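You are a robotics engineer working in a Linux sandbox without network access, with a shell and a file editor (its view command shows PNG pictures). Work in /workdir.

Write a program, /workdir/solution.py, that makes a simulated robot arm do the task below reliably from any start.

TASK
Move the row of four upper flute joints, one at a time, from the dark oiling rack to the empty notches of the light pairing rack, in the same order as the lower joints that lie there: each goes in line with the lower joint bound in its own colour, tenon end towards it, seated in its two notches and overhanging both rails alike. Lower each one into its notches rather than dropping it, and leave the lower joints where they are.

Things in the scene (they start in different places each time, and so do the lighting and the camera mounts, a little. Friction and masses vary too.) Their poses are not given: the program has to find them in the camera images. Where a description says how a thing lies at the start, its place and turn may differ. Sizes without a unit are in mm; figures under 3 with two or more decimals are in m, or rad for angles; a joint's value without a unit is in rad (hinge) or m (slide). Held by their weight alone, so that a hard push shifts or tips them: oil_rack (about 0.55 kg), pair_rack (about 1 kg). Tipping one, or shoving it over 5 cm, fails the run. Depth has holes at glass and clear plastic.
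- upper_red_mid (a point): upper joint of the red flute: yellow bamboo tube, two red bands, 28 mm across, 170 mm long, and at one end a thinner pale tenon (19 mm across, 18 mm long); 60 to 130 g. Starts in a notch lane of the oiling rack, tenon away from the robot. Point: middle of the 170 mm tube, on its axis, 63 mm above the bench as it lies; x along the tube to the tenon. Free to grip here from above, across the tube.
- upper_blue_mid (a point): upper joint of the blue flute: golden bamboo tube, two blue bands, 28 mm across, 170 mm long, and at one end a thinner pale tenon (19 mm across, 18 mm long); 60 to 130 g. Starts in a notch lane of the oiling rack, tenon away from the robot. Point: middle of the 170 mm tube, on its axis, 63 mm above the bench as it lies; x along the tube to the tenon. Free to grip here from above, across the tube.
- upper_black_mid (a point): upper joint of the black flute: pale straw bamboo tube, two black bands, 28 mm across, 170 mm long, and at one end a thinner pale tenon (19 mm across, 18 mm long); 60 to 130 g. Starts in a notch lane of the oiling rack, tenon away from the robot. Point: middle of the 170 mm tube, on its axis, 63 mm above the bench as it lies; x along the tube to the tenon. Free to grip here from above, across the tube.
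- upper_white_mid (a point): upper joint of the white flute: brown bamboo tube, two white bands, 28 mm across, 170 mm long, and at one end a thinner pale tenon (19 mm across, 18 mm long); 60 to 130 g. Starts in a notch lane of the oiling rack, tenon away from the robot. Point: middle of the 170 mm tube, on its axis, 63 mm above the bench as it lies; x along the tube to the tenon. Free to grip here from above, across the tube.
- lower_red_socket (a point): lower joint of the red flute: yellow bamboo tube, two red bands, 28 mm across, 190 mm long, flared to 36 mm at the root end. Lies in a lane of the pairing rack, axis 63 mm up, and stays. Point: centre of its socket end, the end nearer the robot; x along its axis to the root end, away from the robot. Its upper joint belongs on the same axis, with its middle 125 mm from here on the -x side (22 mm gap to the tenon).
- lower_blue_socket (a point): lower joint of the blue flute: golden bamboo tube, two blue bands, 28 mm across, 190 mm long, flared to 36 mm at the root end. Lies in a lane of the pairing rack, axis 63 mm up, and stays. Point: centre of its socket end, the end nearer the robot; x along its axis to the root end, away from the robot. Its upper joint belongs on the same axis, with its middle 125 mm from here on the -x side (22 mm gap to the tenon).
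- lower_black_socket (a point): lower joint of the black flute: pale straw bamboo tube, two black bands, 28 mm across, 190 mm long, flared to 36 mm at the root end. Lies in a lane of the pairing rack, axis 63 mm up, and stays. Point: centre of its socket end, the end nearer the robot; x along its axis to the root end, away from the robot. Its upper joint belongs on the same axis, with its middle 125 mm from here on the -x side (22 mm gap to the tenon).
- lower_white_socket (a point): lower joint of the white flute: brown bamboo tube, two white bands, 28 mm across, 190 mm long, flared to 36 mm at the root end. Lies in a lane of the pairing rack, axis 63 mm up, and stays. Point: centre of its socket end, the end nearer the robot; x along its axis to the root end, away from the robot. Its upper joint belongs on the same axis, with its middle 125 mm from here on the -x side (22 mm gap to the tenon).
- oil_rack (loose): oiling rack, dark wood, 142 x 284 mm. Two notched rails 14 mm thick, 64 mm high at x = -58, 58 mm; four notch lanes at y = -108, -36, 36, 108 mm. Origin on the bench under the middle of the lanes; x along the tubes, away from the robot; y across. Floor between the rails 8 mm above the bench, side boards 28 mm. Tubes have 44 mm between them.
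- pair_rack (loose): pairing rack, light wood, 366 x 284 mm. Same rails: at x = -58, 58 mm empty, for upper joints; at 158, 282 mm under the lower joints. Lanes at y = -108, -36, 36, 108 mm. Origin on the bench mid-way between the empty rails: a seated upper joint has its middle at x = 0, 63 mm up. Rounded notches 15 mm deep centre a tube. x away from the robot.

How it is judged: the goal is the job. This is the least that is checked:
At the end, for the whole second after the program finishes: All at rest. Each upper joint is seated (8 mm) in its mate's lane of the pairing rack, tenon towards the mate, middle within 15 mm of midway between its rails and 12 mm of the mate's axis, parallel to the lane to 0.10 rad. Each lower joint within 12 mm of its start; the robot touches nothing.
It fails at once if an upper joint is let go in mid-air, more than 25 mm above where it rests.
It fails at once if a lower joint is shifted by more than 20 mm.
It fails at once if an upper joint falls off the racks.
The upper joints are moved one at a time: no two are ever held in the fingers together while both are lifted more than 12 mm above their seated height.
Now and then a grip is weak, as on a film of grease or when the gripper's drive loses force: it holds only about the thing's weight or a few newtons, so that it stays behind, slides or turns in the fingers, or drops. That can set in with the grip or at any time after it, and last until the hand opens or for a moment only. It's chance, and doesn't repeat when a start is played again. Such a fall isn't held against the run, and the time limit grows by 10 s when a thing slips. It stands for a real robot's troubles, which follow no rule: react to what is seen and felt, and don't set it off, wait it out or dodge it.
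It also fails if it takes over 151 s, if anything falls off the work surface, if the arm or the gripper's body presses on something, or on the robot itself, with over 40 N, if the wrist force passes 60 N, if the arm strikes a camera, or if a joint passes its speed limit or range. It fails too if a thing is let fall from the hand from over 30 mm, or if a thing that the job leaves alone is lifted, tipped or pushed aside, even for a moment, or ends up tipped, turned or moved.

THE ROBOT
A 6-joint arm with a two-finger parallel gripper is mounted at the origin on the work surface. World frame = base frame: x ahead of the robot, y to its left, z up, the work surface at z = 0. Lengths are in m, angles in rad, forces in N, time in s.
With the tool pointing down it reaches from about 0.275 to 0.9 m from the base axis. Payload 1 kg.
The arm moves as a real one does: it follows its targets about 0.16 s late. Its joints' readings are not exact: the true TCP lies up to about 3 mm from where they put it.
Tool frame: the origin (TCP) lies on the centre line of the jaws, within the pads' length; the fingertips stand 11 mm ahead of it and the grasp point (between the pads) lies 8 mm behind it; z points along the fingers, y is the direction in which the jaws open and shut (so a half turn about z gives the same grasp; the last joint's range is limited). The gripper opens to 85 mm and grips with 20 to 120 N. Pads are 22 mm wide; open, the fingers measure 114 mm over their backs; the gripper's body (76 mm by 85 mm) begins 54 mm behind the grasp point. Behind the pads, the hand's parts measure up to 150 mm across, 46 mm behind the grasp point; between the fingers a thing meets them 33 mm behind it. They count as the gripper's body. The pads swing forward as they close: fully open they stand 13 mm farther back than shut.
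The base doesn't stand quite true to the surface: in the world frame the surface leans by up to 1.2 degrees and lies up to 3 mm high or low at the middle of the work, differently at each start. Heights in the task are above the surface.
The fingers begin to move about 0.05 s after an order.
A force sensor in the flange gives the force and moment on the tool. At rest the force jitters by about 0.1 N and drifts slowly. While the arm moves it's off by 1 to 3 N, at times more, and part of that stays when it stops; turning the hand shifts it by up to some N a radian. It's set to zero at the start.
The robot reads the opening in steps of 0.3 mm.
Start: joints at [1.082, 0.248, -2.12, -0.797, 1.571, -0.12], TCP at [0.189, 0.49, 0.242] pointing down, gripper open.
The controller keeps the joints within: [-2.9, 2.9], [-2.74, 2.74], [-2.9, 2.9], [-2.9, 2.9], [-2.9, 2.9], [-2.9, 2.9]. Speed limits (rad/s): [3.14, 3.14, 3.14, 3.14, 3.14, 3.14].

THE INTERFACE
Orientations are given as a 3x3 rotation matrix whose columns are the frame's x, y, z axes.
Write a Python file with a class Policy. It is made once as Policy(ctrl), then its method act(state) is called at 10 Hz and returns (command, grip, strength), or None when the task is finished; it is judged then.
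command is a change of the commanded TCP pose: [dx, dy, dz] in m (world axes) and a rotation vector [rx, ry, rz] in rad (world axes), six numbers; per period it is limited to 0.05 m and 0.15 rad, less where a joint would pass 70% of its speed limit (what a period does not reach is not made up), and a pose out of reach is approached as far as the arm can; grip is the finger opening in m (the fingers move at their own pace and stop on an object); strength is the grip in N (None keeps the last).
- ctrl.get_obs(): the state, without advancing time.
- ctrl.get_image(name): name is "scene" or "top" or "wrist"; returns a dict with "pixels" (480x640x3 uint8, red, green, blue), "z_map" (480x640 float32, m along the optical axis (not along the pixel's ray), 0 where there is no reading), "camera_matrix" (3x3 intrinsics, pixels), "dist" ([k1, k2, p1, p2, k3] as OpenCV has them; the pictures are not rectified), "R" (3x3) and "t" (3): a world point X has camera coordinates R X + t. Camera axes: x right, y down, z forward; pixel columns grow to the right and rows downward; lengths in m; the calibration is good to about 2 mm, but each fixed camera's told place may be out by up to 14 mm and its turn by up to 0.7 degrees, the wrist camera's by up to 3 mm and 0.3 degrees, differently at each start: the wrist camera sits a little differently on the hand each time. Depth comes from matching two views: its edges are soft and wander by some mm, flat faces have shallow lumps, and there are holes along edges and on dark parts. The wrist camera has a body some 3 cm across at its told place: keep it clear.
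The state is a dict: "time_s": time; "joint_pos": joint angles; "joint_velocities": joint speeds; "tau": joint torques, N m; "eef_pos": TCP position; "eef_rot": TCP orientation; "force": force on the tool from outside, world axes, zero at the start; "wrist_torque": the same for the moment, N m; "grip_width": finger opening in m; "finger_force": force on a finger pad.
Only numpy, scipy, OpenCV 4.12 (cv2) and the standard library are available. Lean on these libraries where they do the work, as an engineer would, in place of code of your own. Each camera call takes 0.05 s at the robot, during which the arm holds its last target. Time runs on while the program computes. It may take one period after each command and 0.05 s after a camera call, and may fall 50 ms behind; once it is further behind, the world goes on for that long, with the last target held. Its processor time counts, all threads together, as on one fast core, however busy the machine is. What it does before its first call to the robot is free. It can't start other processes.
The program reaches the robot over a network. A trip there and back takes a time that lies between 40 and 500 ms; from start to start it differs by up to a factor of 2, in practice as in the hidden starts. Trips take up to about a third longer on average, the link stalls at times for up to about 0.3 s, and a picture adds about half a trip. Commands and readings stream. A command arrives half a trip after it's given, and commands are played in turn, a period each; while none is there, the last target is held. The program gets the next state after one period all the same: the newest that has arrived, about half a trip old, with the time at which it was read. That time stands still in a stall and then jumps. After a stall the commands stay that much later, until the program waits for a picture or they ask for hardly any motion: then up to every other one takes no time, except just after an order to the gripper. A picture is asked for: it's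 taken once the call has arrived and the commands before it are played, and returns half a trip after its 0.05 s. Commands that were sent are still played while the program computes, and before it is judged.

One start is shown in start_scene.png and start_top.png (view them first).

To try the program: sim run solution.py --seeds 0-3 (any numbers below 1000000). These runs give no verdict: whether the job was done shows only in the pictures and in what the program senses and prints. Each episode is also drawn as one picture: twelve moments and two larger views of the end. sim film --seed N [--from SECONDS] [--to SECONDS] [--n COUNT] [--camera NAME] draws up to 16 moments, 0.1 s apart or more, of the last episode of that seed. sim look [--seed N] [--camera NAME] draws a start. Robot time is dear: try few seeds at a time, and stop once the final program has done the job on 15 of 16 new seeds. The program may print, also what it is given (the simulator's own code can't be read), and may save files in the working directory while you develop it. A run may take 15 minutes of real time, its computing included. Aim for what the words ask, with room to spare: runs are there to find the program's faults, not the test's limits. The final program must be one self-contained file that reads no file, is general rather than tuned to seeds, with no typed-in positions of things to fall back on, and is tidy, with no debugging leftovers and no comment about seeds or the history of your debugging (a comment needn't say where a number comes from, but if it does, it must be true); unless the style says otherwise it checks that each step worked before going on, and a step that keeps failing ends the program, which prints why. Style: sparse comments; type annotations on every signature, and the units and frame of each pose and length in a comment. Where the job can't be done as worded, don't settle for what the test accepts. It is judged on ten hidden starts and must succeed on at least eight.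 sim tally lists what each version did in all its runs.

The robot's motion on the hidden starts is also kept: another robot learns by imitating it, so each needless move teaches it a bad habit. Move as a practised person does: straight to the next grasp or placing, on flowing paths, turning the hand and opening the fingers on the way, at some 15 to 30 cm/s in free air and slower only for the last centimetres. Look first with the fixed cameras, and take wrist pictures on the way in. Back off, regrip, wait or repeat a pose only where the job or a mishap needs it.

View /workdir/start_scene.png

View /workdir/start_top.png

```bash
cd /workdir; ls -la; sim --help; sim run --help; sim film --help; sim look --help; python3 -V; nproc
```

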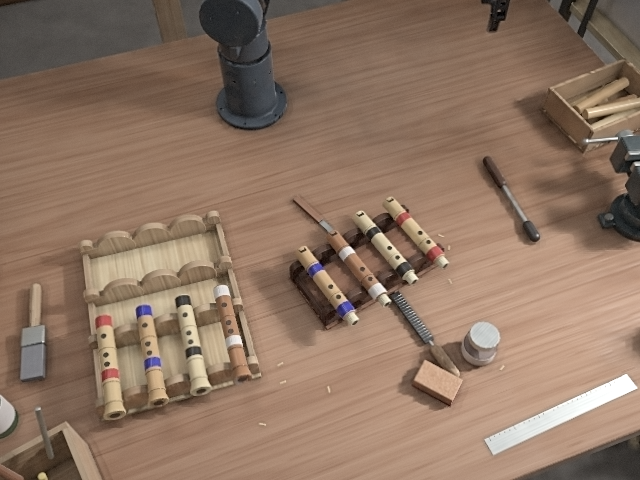

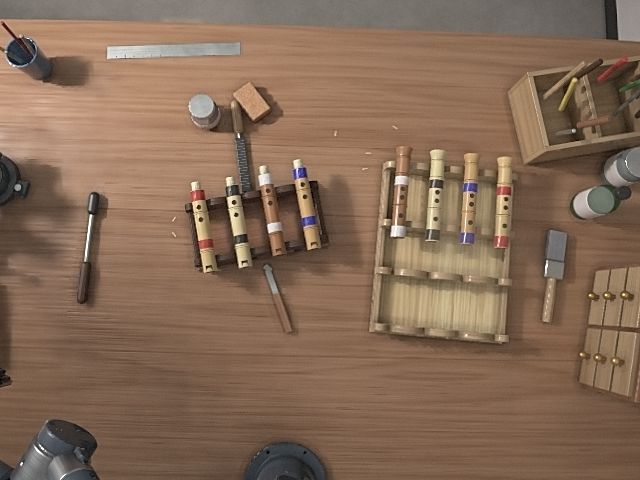

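```text
total 832
drwxr-xr-x  3 agent agent   4096 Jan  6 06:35 .
drwxr-xr-x 23 root  root    4096 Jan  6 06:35 ..
drwxr-xr-x  2 agent agent   4096 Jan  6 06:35 pics
-rw-r--r--  1 agent agent 416082 Jan  1  1970 start_scene.png
-rw-r--r--  1 agent agent 420721 Jan  1  1970 start_top.png
usage: sim [-h] {run,look,film,tally} ...

positional arguments:
  {run,look,film,tally}

options:
  -h, --help            show this help message and exit
usage: sim run [-h] [--seeds SEEDS] [--film] program

positional arguments:
  program

options:
  -h, --help     show this help message and exit
  --seeds SEEDS
  --film
usage: sim film [-h] [--seed SEED] [--from START] [--to STOP] [--n N]
                [--camera CAMERA]

options:
  -h, --help       show this help message and exit
  --seed SEED
  --from START
  --to STOP
  --n N
  --camera CAMERA
usage: sim look [-h] [--seed SEED] [--camera CAMERA]

options:
  -h, --help       show this help message and exit
  --seed SEED
  --camera CAMERA
Python 3.13.15
4
```

```bash
cd /workdir; mkdir -p data; cat > probe.py <<'E'
import pickle, time, numpy as np
class Policy:
    def __init__(self, ctrl):
        self.c=ctrl
    def act(self, s):
        d={'s':s}
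        for n in ('top','scene','wrist'):
            d[n]=self.c.get_image(n); print(n,self.c.get_obs()['time_s'])
        k=int(abs(d['top']['t'][0])*1e7)%100000
        print(k, s)
        pickle.dump(d,open(f'/workdir/data/p{k}.pkl','wb'))
        for n in ('top','scene','wrist'):
            print(n,{a:np.round(b,4).tolist() for a,b in d[n].items() if a not in('pixels','z_map')}, -d[n]['R'].T@d[n]['t'])
        return None
E
sim run probe.py --seeds 0-5; ls data pics
```

```text
seed 0: ran (1.83 s)
  peaks (forces smoothed over 0.04 s; joint_speed as a share of its limit): {'wrist_N': 0.03, 'joint_speed': 0.0}
  printed:
    top 0.1333
    scene 0.3083
    wrist 0.4917
    87201 {'time_s': 0.0, 'joint_pos': array([ 1.08189617,  0.24762386, -2.12009787, -0.79065152,  1.57082875,
           -0.12016744]), 'joint_velocities': array([ 6.87551678e-04, -9.38730248e-04, -2.26155288e-03, -1.03560918e-03,
           -3.87413420e-03, -1.42361355e-05]), 'tau': array([-3.46873698e-02, -2.79656534e+01,  1.56284346e+01, -3.53542673e+00,
           -1.16840737e-02,  1.38299061e-02]), 'eef_pos': array([0.1885995 , 0.48849041, 0.24109328]), 'eef_rot': array([[ 3.60424458e-01,  9.32783661e-01, -2.97516465e-03],
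           [ 9.32767636e-01, -3.60435884e-01, -5.52363448e-03],
           [-6.22471209e-03, -7.84284335e-04, -9.99980319e-01]]), 'force': array([0., 0., 0.]), 'wrist_torque': array([-6.75646003e-05, -9.50655512e-04,  5.75061406e-04]), 'finger_force': 0.0, 'grip_width': 0.08527299999999999}
    top {'camera_matrix': [[559.8539, 0.0, 312.1062], [0.0, 559.8539, 236.377], [0.0, 0.0, 1.0]], 'dist': [-0.0508, 0.0, 0.0, 0.0, 0.0], 'R': [[-0.013, -0.9999, -0.0097], [-0.9934, 0.0141, -0.1139], [0.114, 0.0082, -0.9934]], 't': [-0.0287, 0.5216, 1.1547]} [ 0.38611702 -0.04549754  1.20624563]
    scene {'camera_matrix': [[655.6891, 0.0, 318.6648], [0.0, 655.6891, 246.4249], [0.0, 0.0, 1.0]], 'dist': [0.072, 0.0, 0.0, 0.0, 0.0], 'R': [[0.3418, 0.9396, 0.0174], [0.7877, -0.2763, -0.5506], [-0.5125, 0.2019, -0.8346]], 't': [-0.1539, -0.3539, 1.6252]} [ 1.16434374 -0.28129503  1.164283  ]
    wrist {'camera_matrix': [[516.8789, 0.0, 317.6048], [0.0, 516.8789, 241.0246], [0.0, 0.0, 1.0]], 'dist': [-0.0464, 0.0, 0.0, 0.0, 0.0], 'R': [[0.9326, -0.361, -0.001], [-0.3471, -0.8972, 0.273], [-0.0995, -0.2543, -0.962]], 't': [0.0227, 0.4684, 0.5205]} [0.1931687  0.560803   0.37281921]
seed 1: ran (1.81 s)
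  peaks (forces smoothed over 0.04 s; joint_speed as a share of its limit): {'wrist_N': 0.04, 'joint_speed': 0.0}
  printed:
    top 0.125
    scene 0.3
    wrist 0.475
    10194 {'time_s': 0.0, 'joint_pos': array([ 1.08203881,  0.25333375, -2.1201693 , -0.79066147,  1.57089877,
           -0.12008443]), 'joint_velocities': array([-0.00109019,  0.00095751, -0.00235671,  0.00089474,  0.0023262 ,
            0.00229258]), 'tau': array([ -0.32088056, -20.88851999,  15.72082584,  -3.54420175,
             0.02720948,   0.0321178 ]), 'eef_pos': array([0.18835163, 0.48821442, 0.23809809]), 'eef_rot': array([[ 0.36034425,  0.9328017 , -0.00574591],
           [ 0.9327429 , -0.36038674, -0.0105866 ],
           [-0.01194594, -0.00154464, -0.99992745]]), 'force': array([0., 0., 0.]), 'wrist_torque': array([0.01101864, 0.00734533, 0.00415194]), 'finger_force': 0.0, 'grip_width': 0.08527299999999999}
    top {'camera_matrix': [[559.8539, 0.0, 312.1062], [0.0, 559.8539, 236.377], [0.0, 0.0, 1.0]], 'dist': [-0.0508, 0.0, 0.0, 0.0, 0.0], 'R': [[-0.0199, -0.9998, -0.007], [-0.994, 0.0205, -0.1077], [0.1078, 0.0048, -0.9942]], 't': [-0.001, 0.508, 1.1727]} [ 0.3785015  -0.01713973  1.22053075]
    scene {'camera_matrix': [[655.6891, 0.0, 318.6648], [0.0, 655.6891, 246.4249], [0.0, 0.0, 1.0]], 'dist': [0.072, 0.0, 0.0, 0.0, 0.0], 'R': [[0.371, 0.9286, 0.0028], [0.7619, -0.3026, -0.5727], [-0.531, 0.2146, -0.8198]], 't': [-0.1784, -0.3579, 1.6005]} [ 1.18861001 -0.28617639  1.10757143]
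    wrist {'camera_matrix': [[516.8789, 0.0, 317.6048], [0.0, 516.8789, 241.0246], [0.0, 0.0, 1.0]], 'dist': [-0.0464, 0.0, 0.0, 0.0, 0.0], 'R': [[0.9326, -0.3609, -0.0017], [-0.3462, -0.8959, 0.2785], [-0.1021, -0.2591, -0.9604]], 't': [0.0229, 0.4668, 0.52]} [0.19330486 0.5612012  0.36945803]
seed 2: ran (1.94 s)
  peaks (forces smoothed over 0.04 s; joint_speed as a share of its limit): {'wrist_N': 0.07, 'joint_speed': 0.0}
  printed:
    top 0.1583
    scene 0.375
    wrist 0.5917
    5428 {'time_s': 0.0, 'joint_pos': array([ 1.08194799,  0.25347426, -2.12035689, -0.79068208,  1.57079277,
           -0.12005923]), 'joint_velocities': array([-0.00110271, -0.00015663, -0.00156786,  0.00412536,  0.00052806,
           -0.00187335]), 'tau': array([ 3.57891893e-02, -2.14621053e+01,  1.58631248e+01, -3.51929096e+00,
            1.93685886e-03, -2.47685668e-02]), 'eef_pos': array([0.18837406, 0.48810741, 0.23795091]), 'eef_rot': array([[ 0.36045065,  0.93276027, -0.00579767],
           [ 0.93269766, -0.36049425, -0.01090732],
           [-0.01226394, -0.00147593, -0.99992371]]), 'force': array([0., 0., 0.]), 'wrist_torque': array([-0.00016915,  0.00160077,  0.00120713]), 'finger_force': 0.0, 'grip_width': 0.08527299999999999}
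    top {'camera_matrix': [[559.8539, 0.0, 312.1062], [0.0, 559.8539, 236.377], [0.0, 0.0, 1.0]], 'dist': [-0.0508, 0.0, 0.0, 0.0, 0.0], 'R': [[0.0132, -0.9999, 0.0107], [-0.9919, -0.0144, -0.1264], [0.1265, -0.009, -0.9919]], 't': [-0.0405, 0.5247, 1.1745]} [ 0.37240858 -0.02244468  1.23173442]
    scene {'camera_matrix': [[655.6891, 0.0, 318.6648], [0.0, 655.6891, 246.4249], [0.0, 0.0, 1.0]], 'dist': [0.072, 0.0, 0.0, 0.0, 0.0], 'R': [[0.3345, 0.9424, 0.0089], [0.7906, -0.2755, -0.5468], [-0.5128, 0.1899, -0.8372]], 't': [-0.1478, -0.3813, 1.6102]} [ 1.17664965 -0.27155956  1.14091028]
    wrist {'camera_matrix': [[516.8789, 0.0, 317.6048], [0.0, 516.8789, 241.0246], [0.0, 0.0, 1.0]], 'dist': [-0.0464, 0.0, 0.0, 0.0, 0.0], 'R': [[0.9325, -0.361, -0.0017], [-0.3463, -0.8958, 0.2785], [-0.102, -0.2591, -0.9604]], 't': [0.0229, 0.4668, 0.52]} [0.19340558 0.56121589 0.36942795]
seed 3: ran (1.79 s)
  peaks (forces smoothed over 0.04 s; joint_speed as a share of its limit): {'wrist_N': 0.03, 'joint_speed': 0.0}
  printed:
    top 0.1333
    scene 0.2917
    wrist 0.4583
    65553 {'time_s': 0.0, 'joint_pos': array([ 1.08177298,  0.24764809, -2.12015315, -0.79067375,  1.5707503 ,
           -0.12010104]), 'joint_velocities': array([-0.0022348 ,  0.0013404 ,  0.00094674,  0.00234841, -0.00129018,
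           -0.00123077]), 'tau': array([ 3.87437728e-01, -2.82032206e+01,  1.55684355e+01, -3.48922042e+00,
            2.79124689e-02, -4.95384093e-03]), 'eef_pos': array([0.18866441, 0.48844005, 0.24106166]), 'eef_rot': array([[ 3.60601097e-01,  9.32715521e-01, -2.93349644e-03],
           [ 9.32698918e-01, -3.60612324e-01, -5.61067423e-03],
           [-6.29101791e-03, -7.12853672e-04, -9.99979957e-01]]), 'force': array([0., 0., 0.]), 'wrist_torque': array([-0.00867436,  0.00135864,  0.00661268]), 'finger_force': 0.0, 'grip_width': 0.08527299999999999}
    top {'camera_matrix': [[559.8539, 0.0, 312.1062], [0.0, 559.8539, 236.377], [0.0, 0.0, 1.0]], 'dist': [-0.0508, 0.0, 0.0, 0.0, 0.0], 'R': [[0.0238, -0.9997, -0.0088], [-0.9937, -0.0227, -0.1093], [0.1091, 0.0114, -0.994]], 't': [-0.0266, 0.4956, 1.1801]} [ 0.3644379  -0.02872506  1.22695718]
    scene {'camera_matrix': [[655.6891, 0.0, 318.6648], [0.0, 655.6891, 246.4249], [0.0, 0.0, 1.0]], 'dist': [0.072, 0.0, 0.0, 0.0, 0.0], 'R': [[0.3389, 0.9408, 0.0061], [0.7994, -0.2845, -0.5291], [-0.4961, 0.1842, -0.8485]], 't': [-0.1404, -0.3951, 1.6051]} [ 1.15968706 -0.27596484  1.15376383]
    wrist {'camera_matrix': [[516.8789, 0.0, 317.6048], [0.0, 516.8789, 241.0246], [0.0, 0.0, 1.0]], 'dist': [-0.0464, 0.0, 0.0, 0.0, 0.0], 'R': [[0.9325, -0.3612, -0.0009], [-0.3472, -0.8972, 0.273], [-0.0994, -0.2543, -0.962]], 't': [0.0226, 0.4684, 0.5205]} [0.19327128 0.56076626 0.37281727]
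seed 4: ran (1.93 s)
  peaks (forces smoothed over 0.04 s; joint_speed as a share of its limit): {'wrist_N': 0.04, 'joint_speed': 0.0}
  printed:
    top 0.1583
    scene 0.3667
    wrist 0.5833
    61120 {'time_s': 0.0, 'joint_pos': array([ 1.08200959,  0.24764747, -2.12680684, -0.79075261,  1.57087527,
           -0.12010308]), 'joint_velocities': array([-1.18617487e-03,  1.17531991e-03, -1.22618602e-03,  5.39143905e-05,
           -1.89075087e-03,  7.59579789e-04]), 'tau': array([-2.19139933e-01, -2.75355535e+01,  1.19606958e+01, -3.46770440e+00,
           -3.32040520e-02, -1.88134586e-02]), 'eef_pos': array([0.18710336, 0.48582418, 0.23830337]), 'eef_rot': array([[ 0.3603491 ,  0.93279738, -0.00612931],
           [ 0.93272966, -0.36039756, -0.01135681],
           [-0.0128026 , -0.00162457, -0.99991672]]), 'force': array([0., 0., 0.]), 'wrist_torque': array([ 0.00153877, -0.002878  ,  0.01346763]), 'finger_force': 0.0, 'grip_width': 0.08527299999999999}
    top {'camera_matrix': [[559.8539, 0.0, 312.1062], [0.0, 559.8539, 236.377], [0.0, 0.0, 1.0]], 'dist': [-0.0508, 0.0, 0.0, 0.0, 0.0], 'R': [[0.0065, -0.9999, -0.0121], [-0.9934, -0.0051, -0.1149], [0.1148, 0.0127, -0.9933]], 't': [-0.0161, 0.5132, 1.172]} [ 0.37534316 -0.02843322  1.22291431]
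    scene {'camera_matrix': [[655.6891, 0.0, 318.6648], [0.0, 655.6891, 246.4249], [0.0, 0.0, 1.0]], 'dist': [0.072, 0.0, 0.0, 0.0, 0.0], 'R': [[0.3374, 0.9412, -0.0151], [0.7677, -0.2844, -0.5742], [-0.5448, 0.1822, -0.8185]], 't': [-0.1568, -0.3262, 1.6325]} [ 1.19272051 -0.24263605  1.14656926]
    wrist {'camera_matrix': [[516.8789, 0.0, 317.6048], [0.0, 516.8789, 241.0246], [0.0, 0.0, 1.0]], 'dist': [-0.0464, 0.0, 0.0, 0.0, 0.0], 'R': [[0.9326, -0.361, -0.0018], [-0.3461, -0.8956, 0.2794], [-0.1025, -0.2599, -0.9602]], 't': [0.0233, 0.4638, 0.5198]} [0.19209578 0.5588721  0.36955388]
seed 5: ran (1.75 s)
  peaks (forces smoothed over 0.04 s; joint_speed as a share of its limit): {'wrist_N': 0.05, 'joint_speed': 0.0}
  printed:
    top 0.1167
    scene 0.2667
    wrist 0.4167
    19829 {'time_s': 0.0, 'joint_pos': array([ 1.08195919,  0.24761364, -2.12667082, -0.79085409,  1.57087708,
           -0.1201425 ]), 'joint_velocities': array([-2.28750701e-05,  3.34596299e-03, -2.28250459e-03, -1.73335873e-03,
           -1.59859360e-04,  2.73817392e-04]), 'tau': array([-1.45671253e-01, -2.81687539e+01,  1.16761785e+01, -3.42544633e+00,
           -5.14274692e-02,  1.60690639e-02]), 'eef_pos': array([0.18716813, 0.4858913 , 0.23839593]), 'eef_rot': array([[ 0.36036095,  0.93279362, -0.00600408],
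           [ 0.93272875, -0.36040744, -0.01111612],
           [-0.01253296, -0.00159436, -0.99992019]]), 'force': array([0., 0., 0.]), 'wrist_torque': array([-0.01296113, -0.00455857, -0.00110576]), 'finger_force': 0.0, 'grip_width': 0.08527299999999999}
    top {'camera_matrix': [[559.8539, 0.0, 312.1062], [0.0, 559.8539, 236.377], [0.0, 0.0, 1.0]], 'dist': [-0.0508, 0.0, 0.0, 0.0, 0.0], 'R': [[-0.0215, -0.9998, 0.0], [-0.9936, 0.0214, -0.1112], [0.1111, -0.0024, -0.9938]], 't': [-0.022, 0.5053, 1.1586]} [ 0.37285098 -0.03000389  1.20757469]
    scene {'camera_matrix': [[655.6891, 0.0, 318.6648], [0.0, 655.6891, 246.4249], [0.0, 0.0, 1.0]], 'dist': [0.072, 0.0, 0.0, 0.0, 0.0], 'R': [[0.3355, 0.9418, 0.0225], [0.7904, -0.2684, -0.5507], [-0.5126, 0.2026, -0.8344]], 't': [-0.1419, -0.3789, 1.6143]} [ 1.17450112 -0.29513401  1.14156083]
    wrist {'camera_matrix': [[516.8789, 0.0, 317.6048], [0.0, 516.8789, 241.0246], [0.0, 0.0, 1.0]], 'dist': [-0.0464, 0.0, 0.0, 0.0, 0.0], 'R': [[0.9326, -0.361, -0.0018], [-0.3462, -0.8956, 0.2792], [-0.1024, -0.2598, -0.9602]], 't': [0.0232, 0.4639, 0.5198]} [0.19214763 0.55890631 0.36962404]
6 run
data:
p10194.pkl
p19829.pkl
p5428.pkl
p61120.pkl
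p65553.pkl
p87201.pkl

pics:
```

```bash
cd /workdir; i=0; for k in 87201 10194 5428 65553 61120 19829; do mv data/p$k.pkl data/s$i.pkl; i=$((i+1)); done
cat > v.py <<'E'
import pickle,cv2,numpy as np
D=[pickle.load(open(f'data/s{i}.pkl','rb')) for i in range(6)]
im=[d['top']['pixels'][...,::-1] for d in D]
cv2.imwrite('pics/tops.png',np.vstack([np.hstack(im[:3]),np.hstack(im[3:])]))
def cloud(c):
    v,u=np.mgrid[:480,:640]
    n=cv2.undistortPoints(np.stack([u,v],-1).reshape(-1,1,2).astype(np.float32),c['camera_matrix'],np.array(c['dist'])).reshape(480,640,2)
    z=c['z_map'];P=np.dstack([n*z[...,None],z]);return (P-c['t'])@c['R']
o=[]
for n in('top','scene','wrist'):
    c=D[0][n];X=cloud(c);h=cv2.applyColorMap(np.clip((X[...,2]+.02)/.12*255,0,255).astype(np.uint8),cv2.COLORMAP_TURBO);h[c['z_map']==0]=0
    o.append(np.vstack([c['pixels'][...,::-1],h]))
cv2.imwrite('pics/d.png',np.hstack(o))
E
python3 v.py; ls pics . /tmp
```

View /workdir/pics/tops.png

View /workdir/pics/d.png

```text
.:
data
pics
probe.py
start_scene.png
start_top.png
v.py

/tmp:
bash_jobs.1000
bash_tool_c9ebe8ad-edc0-4ecb-b31e-ed7314e4498b
line_io_timeout_responses
rq

pics:
d.png
tops.png
```

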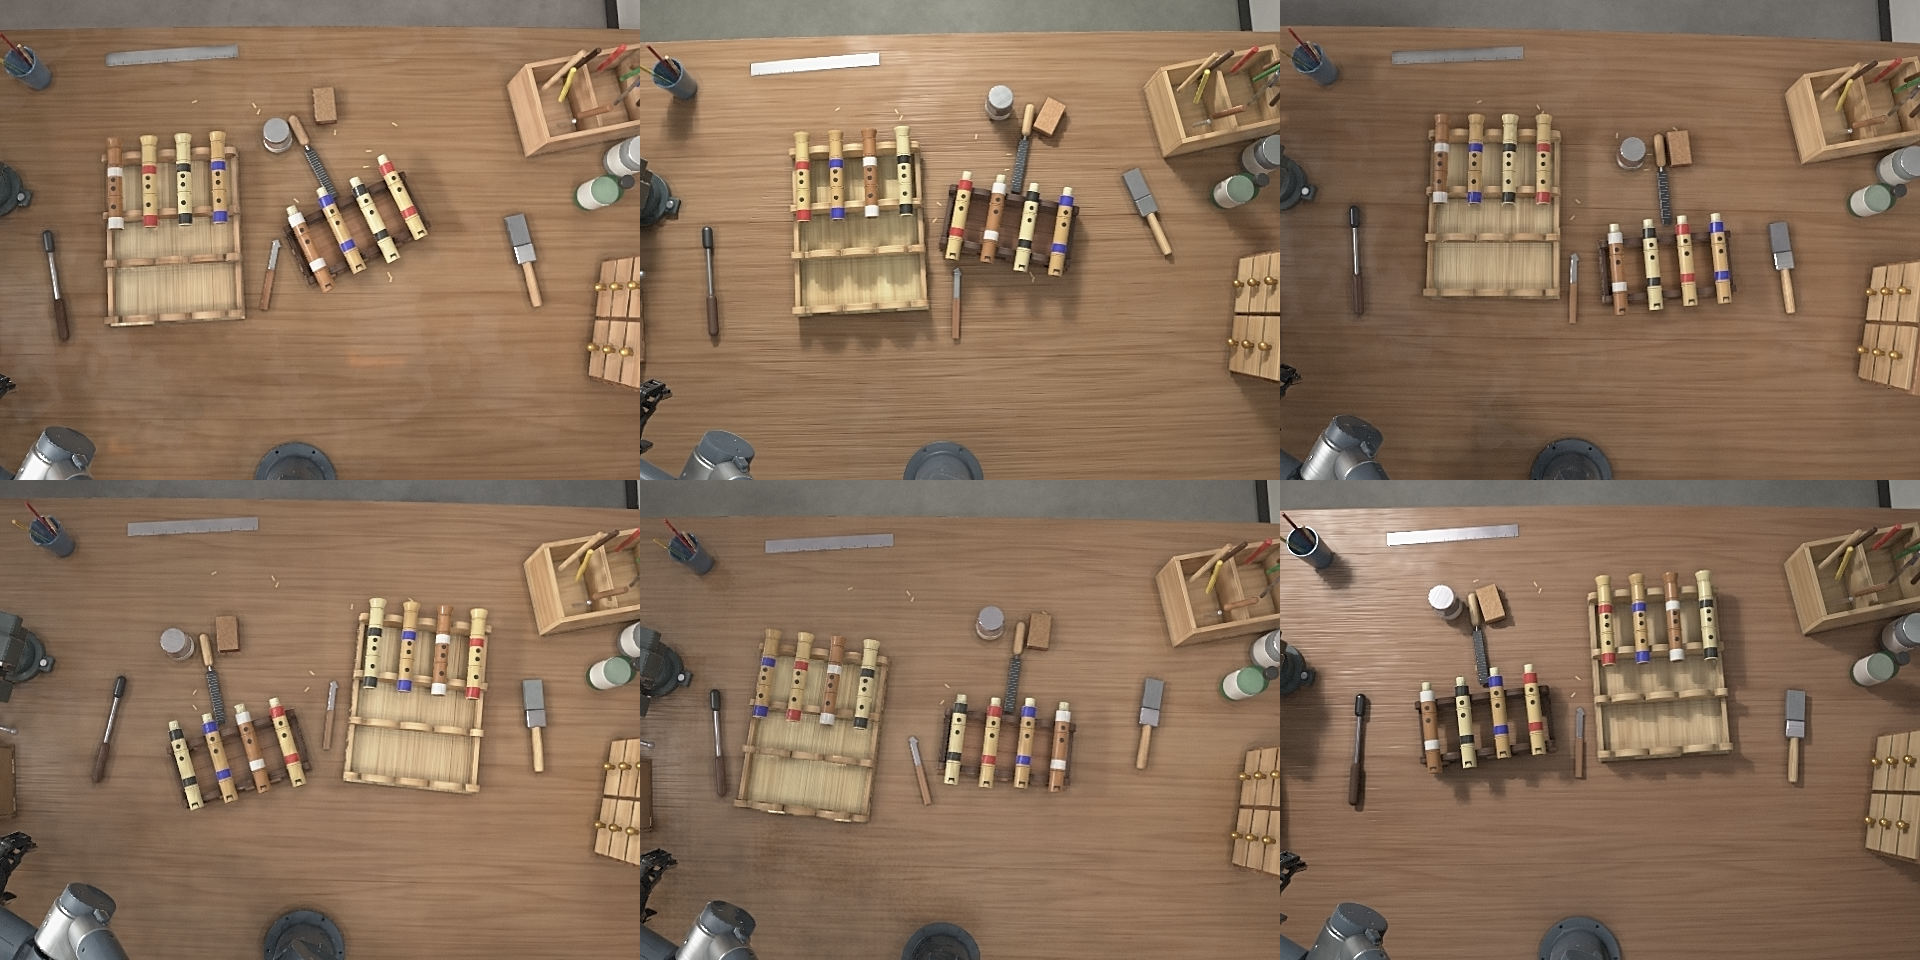

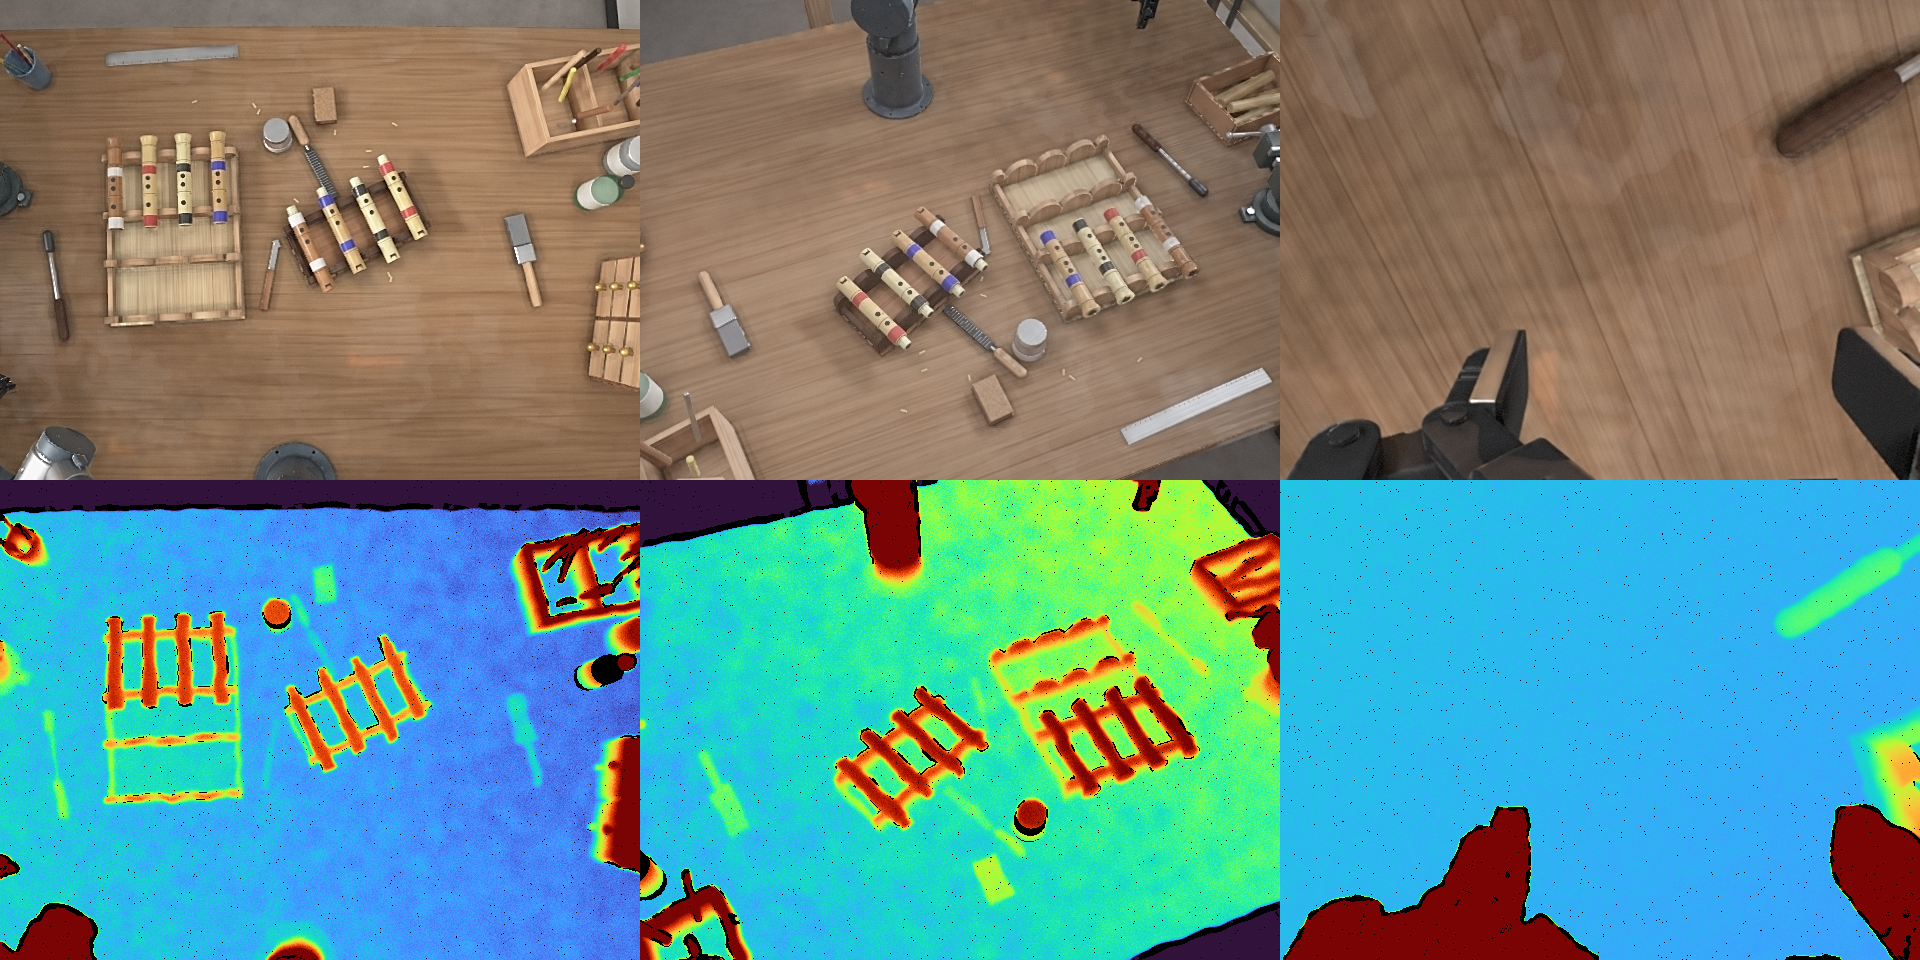

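```bash
cd /workdir; cat > per0.py <<'E'
import cv2,numpy as np
LANES=np.array([-.108,-.036,.036,.108])
def cloud(c):
    v,u=np.mgrid[:480,:640]
    n=cv2.undistortPoints(np.stack([u,v],-1).reshape(-1,1,2).astype(np.float32),c['camera_matrix'],np.array(c['dist'])).reshape(480,640,2)
    z=c['z_map'];P=np.dstack([n*z[...,None],z]);X=(P-c['t'])@c['R'];X[z==0]=np.nan;return X
def plane(X):
    P=X[::4,::4].reshape(-1,3);P=P[np.isfinite(P[:,0])];P=P[(np.hypot(P[:,0],P[:,1])<.9)&(abs(P[:,2])<.06)]
    A=np.c_[P[:,:2],np.ones(len(P))];k=np.array([0,0,np.median(P[:,2])])
    for t in(.02,.01,.006,.004,.004):
        m=abs(A@k-P[:,2])<t;k=np.linalg.lstsq(A[m],P[m,2],rcond=None)[0]
    return k
def proj(c,P):
    return cv2.projectPoints(P.reshape(-1,3),cv2.Rodrigues(c['R'])[0],c['t'],c['camera_matrix'],np.array(c['dist']))[0].reshape(*P.shape[:-1],2).astype(np.float32)
def tmpl(kind,yaw,res=.004):
    g=np.arange(-60,61)*res;x,y=np.meshgrid(g,g,indexing='ij')
    a=x*np.cos(yaw)+y*np.sin(yaw);b=-x*np.sin(yaw)+y*np.cos(yaw)
    if kind=='pair': a=a+.125;rails=(-.058,.058,.158,.282);lo,hi=.125,.315;box=(a>-.085)&(a<.335)
    else: rails=(-.058,.058);lo,hi=-.085,.095;box=abs(a)<.125
    box&=abs(b)<.16
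    m=np.zeros_like(box)
    for r in rails:m|=(abs(a-r)<.007)&(abs(b)<.142)
    for l in LANES:m|=(abs(b-l)<.014)&(a>lo)&(a<hi)
    return np.where(m,1,np.where(box,-.6,0)).astype(np.float32)
def racks(c):
    X=cloud(c);k=plane(X);H=np.nan_to_num(X[...,2]-X[...,:2]@k[:2]-k[2]).astype(np.float32)
    gx=np.arange(.1,1.0,.004);gy=np.arange(-.7,.7,.004);x,y=np.meshgrid(gx,gy,indexing='ij')
    uv=proj(c,np.dstack([x,y,k[0]*x+k[1]*y+k[2]+.066]))
    h=cv2.remap(H,uv,None,cv2.INTER_LINEAR);M=((h>.04)&(h<.1)).astype(np.float32)
    out={}
    for kind in('pair','oil'):
        best=(-1e9,)
        for yaw in np.arange(-.7,.7,.02):
            T=tmpl(kind,yaw);s=cv2.matchTemplate(M,T,cv2.TM_CCORR)/ (T>0).sum();i,j=np.unravel_index(s.argmax(),s.shape)
            if s[i,j]>best[0]:best=(s[i,j],gx[i+60],gy[j+60],yaw)
        s,px,py,yaw=best
        a=(x-px)*np.cos(yaw)+(y-py)*np.sin(yaw);b=-(x-px)*np.sin(yaw)+(y-py)*np.cos(yaw)
        if kind=='pair':M[(abs(a)<.2)&(abs(b)<.15)]=0;px-=.125*np.cos(yaw);py-=.125*np.sin(yaw)
        out[kind]=(px,py,yaw,s)
    return out,k,H
if __name__=='__main__':
    import pickle,time
    rows=[]
    for i in range(6):
        d=pickle.load(open(f'data/s{i}.pkl','rb'));c=d['top'];t=time.time();o,k,H=racks(c);print(time.time()-t,k.round(4),plane(cloud(d['wrist'])).round(4),{a:np.round(b,3) for a,b in o.items()})
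        col=[]
        for kind,(lo,hi) in(('oil',(-.125,.135)),('pair',(-.08,.33))):
            px,py,yaw,_=o[kind];a,b=np.meshgrid(np.arange(hi,lo,-.001),np.arange(.15,-.15,-.001),indexing='ij')
            x=px+a*np.cos(yaw)-b*np.sin(yaw);y=py+a*np.sin(yaw)+b*np.cos(yaw)
            uv=proj(c,np.dstack([x,y,k[0]*x+k[1]*y+k[2]+.07]));col.append(cv2.remap(c['pixels'],uv,None,cv2.INTER_CUBIC)[...,::-1])
        rows.append(np.vstack(col))
    cv2.imwrite('pics/r.png',np.hstack(rows))
E
python3 per0.py
```

View /workdir/pics/r.png

```text
0.26508522033691406 [-0.0031  0.0132  0.0073] [-0.0059  0.0097  0.0053] {'pair': array([0.415, 0.255, 0.04 , 0.811]), 'oil': array([ 0.536, -0.132,  0.44 ,  0.821])}
0.2077493667602539 [-0.0199  0.0094  0.0062] [-0.0194 -0.0037  0.0102] {'pair': array([0.419, 0.187, 0.04 , 0.812]), 'oil': array([ 0.528, -0.132, -0.2  ,  0.841])}
0.23690271377563477 [0.0084 0.0163 0.0067] [ 0.0044  0.0112 -0.0015] {'pair': array([0.459, 0.18 , 0.   , 0.82 ]), 'oil': array([ 0.46 , -0.196,  0.1  ,  0.819])}
0.2215709686279297 [ 0.0169 -0.0019  0.0012] [ 0.0157  0.003  -0.0093] {'pair': array([ 0.415, -0.23 , -0.08 ,  0.78 ]), 'oil': array([0.4  , 0.136, 0.32 , 0.827])}
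0.2092146873474121 [-0.0161 -0.0021  0.0035] [-0.0145 -0.0064  0.0072] {'pair': array([ 0.368,  0.303, -0.12 ,  0.788]), 'oil': array([ 0.448, -0.128, -0.1  ,  0.828])}
0.2218177318572998 [-0.0013  0.0175 -0.0034] [-0.0011  0.0152 -0.0017] {'pair': array([ 0.483, -0.181,  0.04 ,  0.773]), 'oil': array([0.492, 0.192, 0.12 , 0.842])}
```

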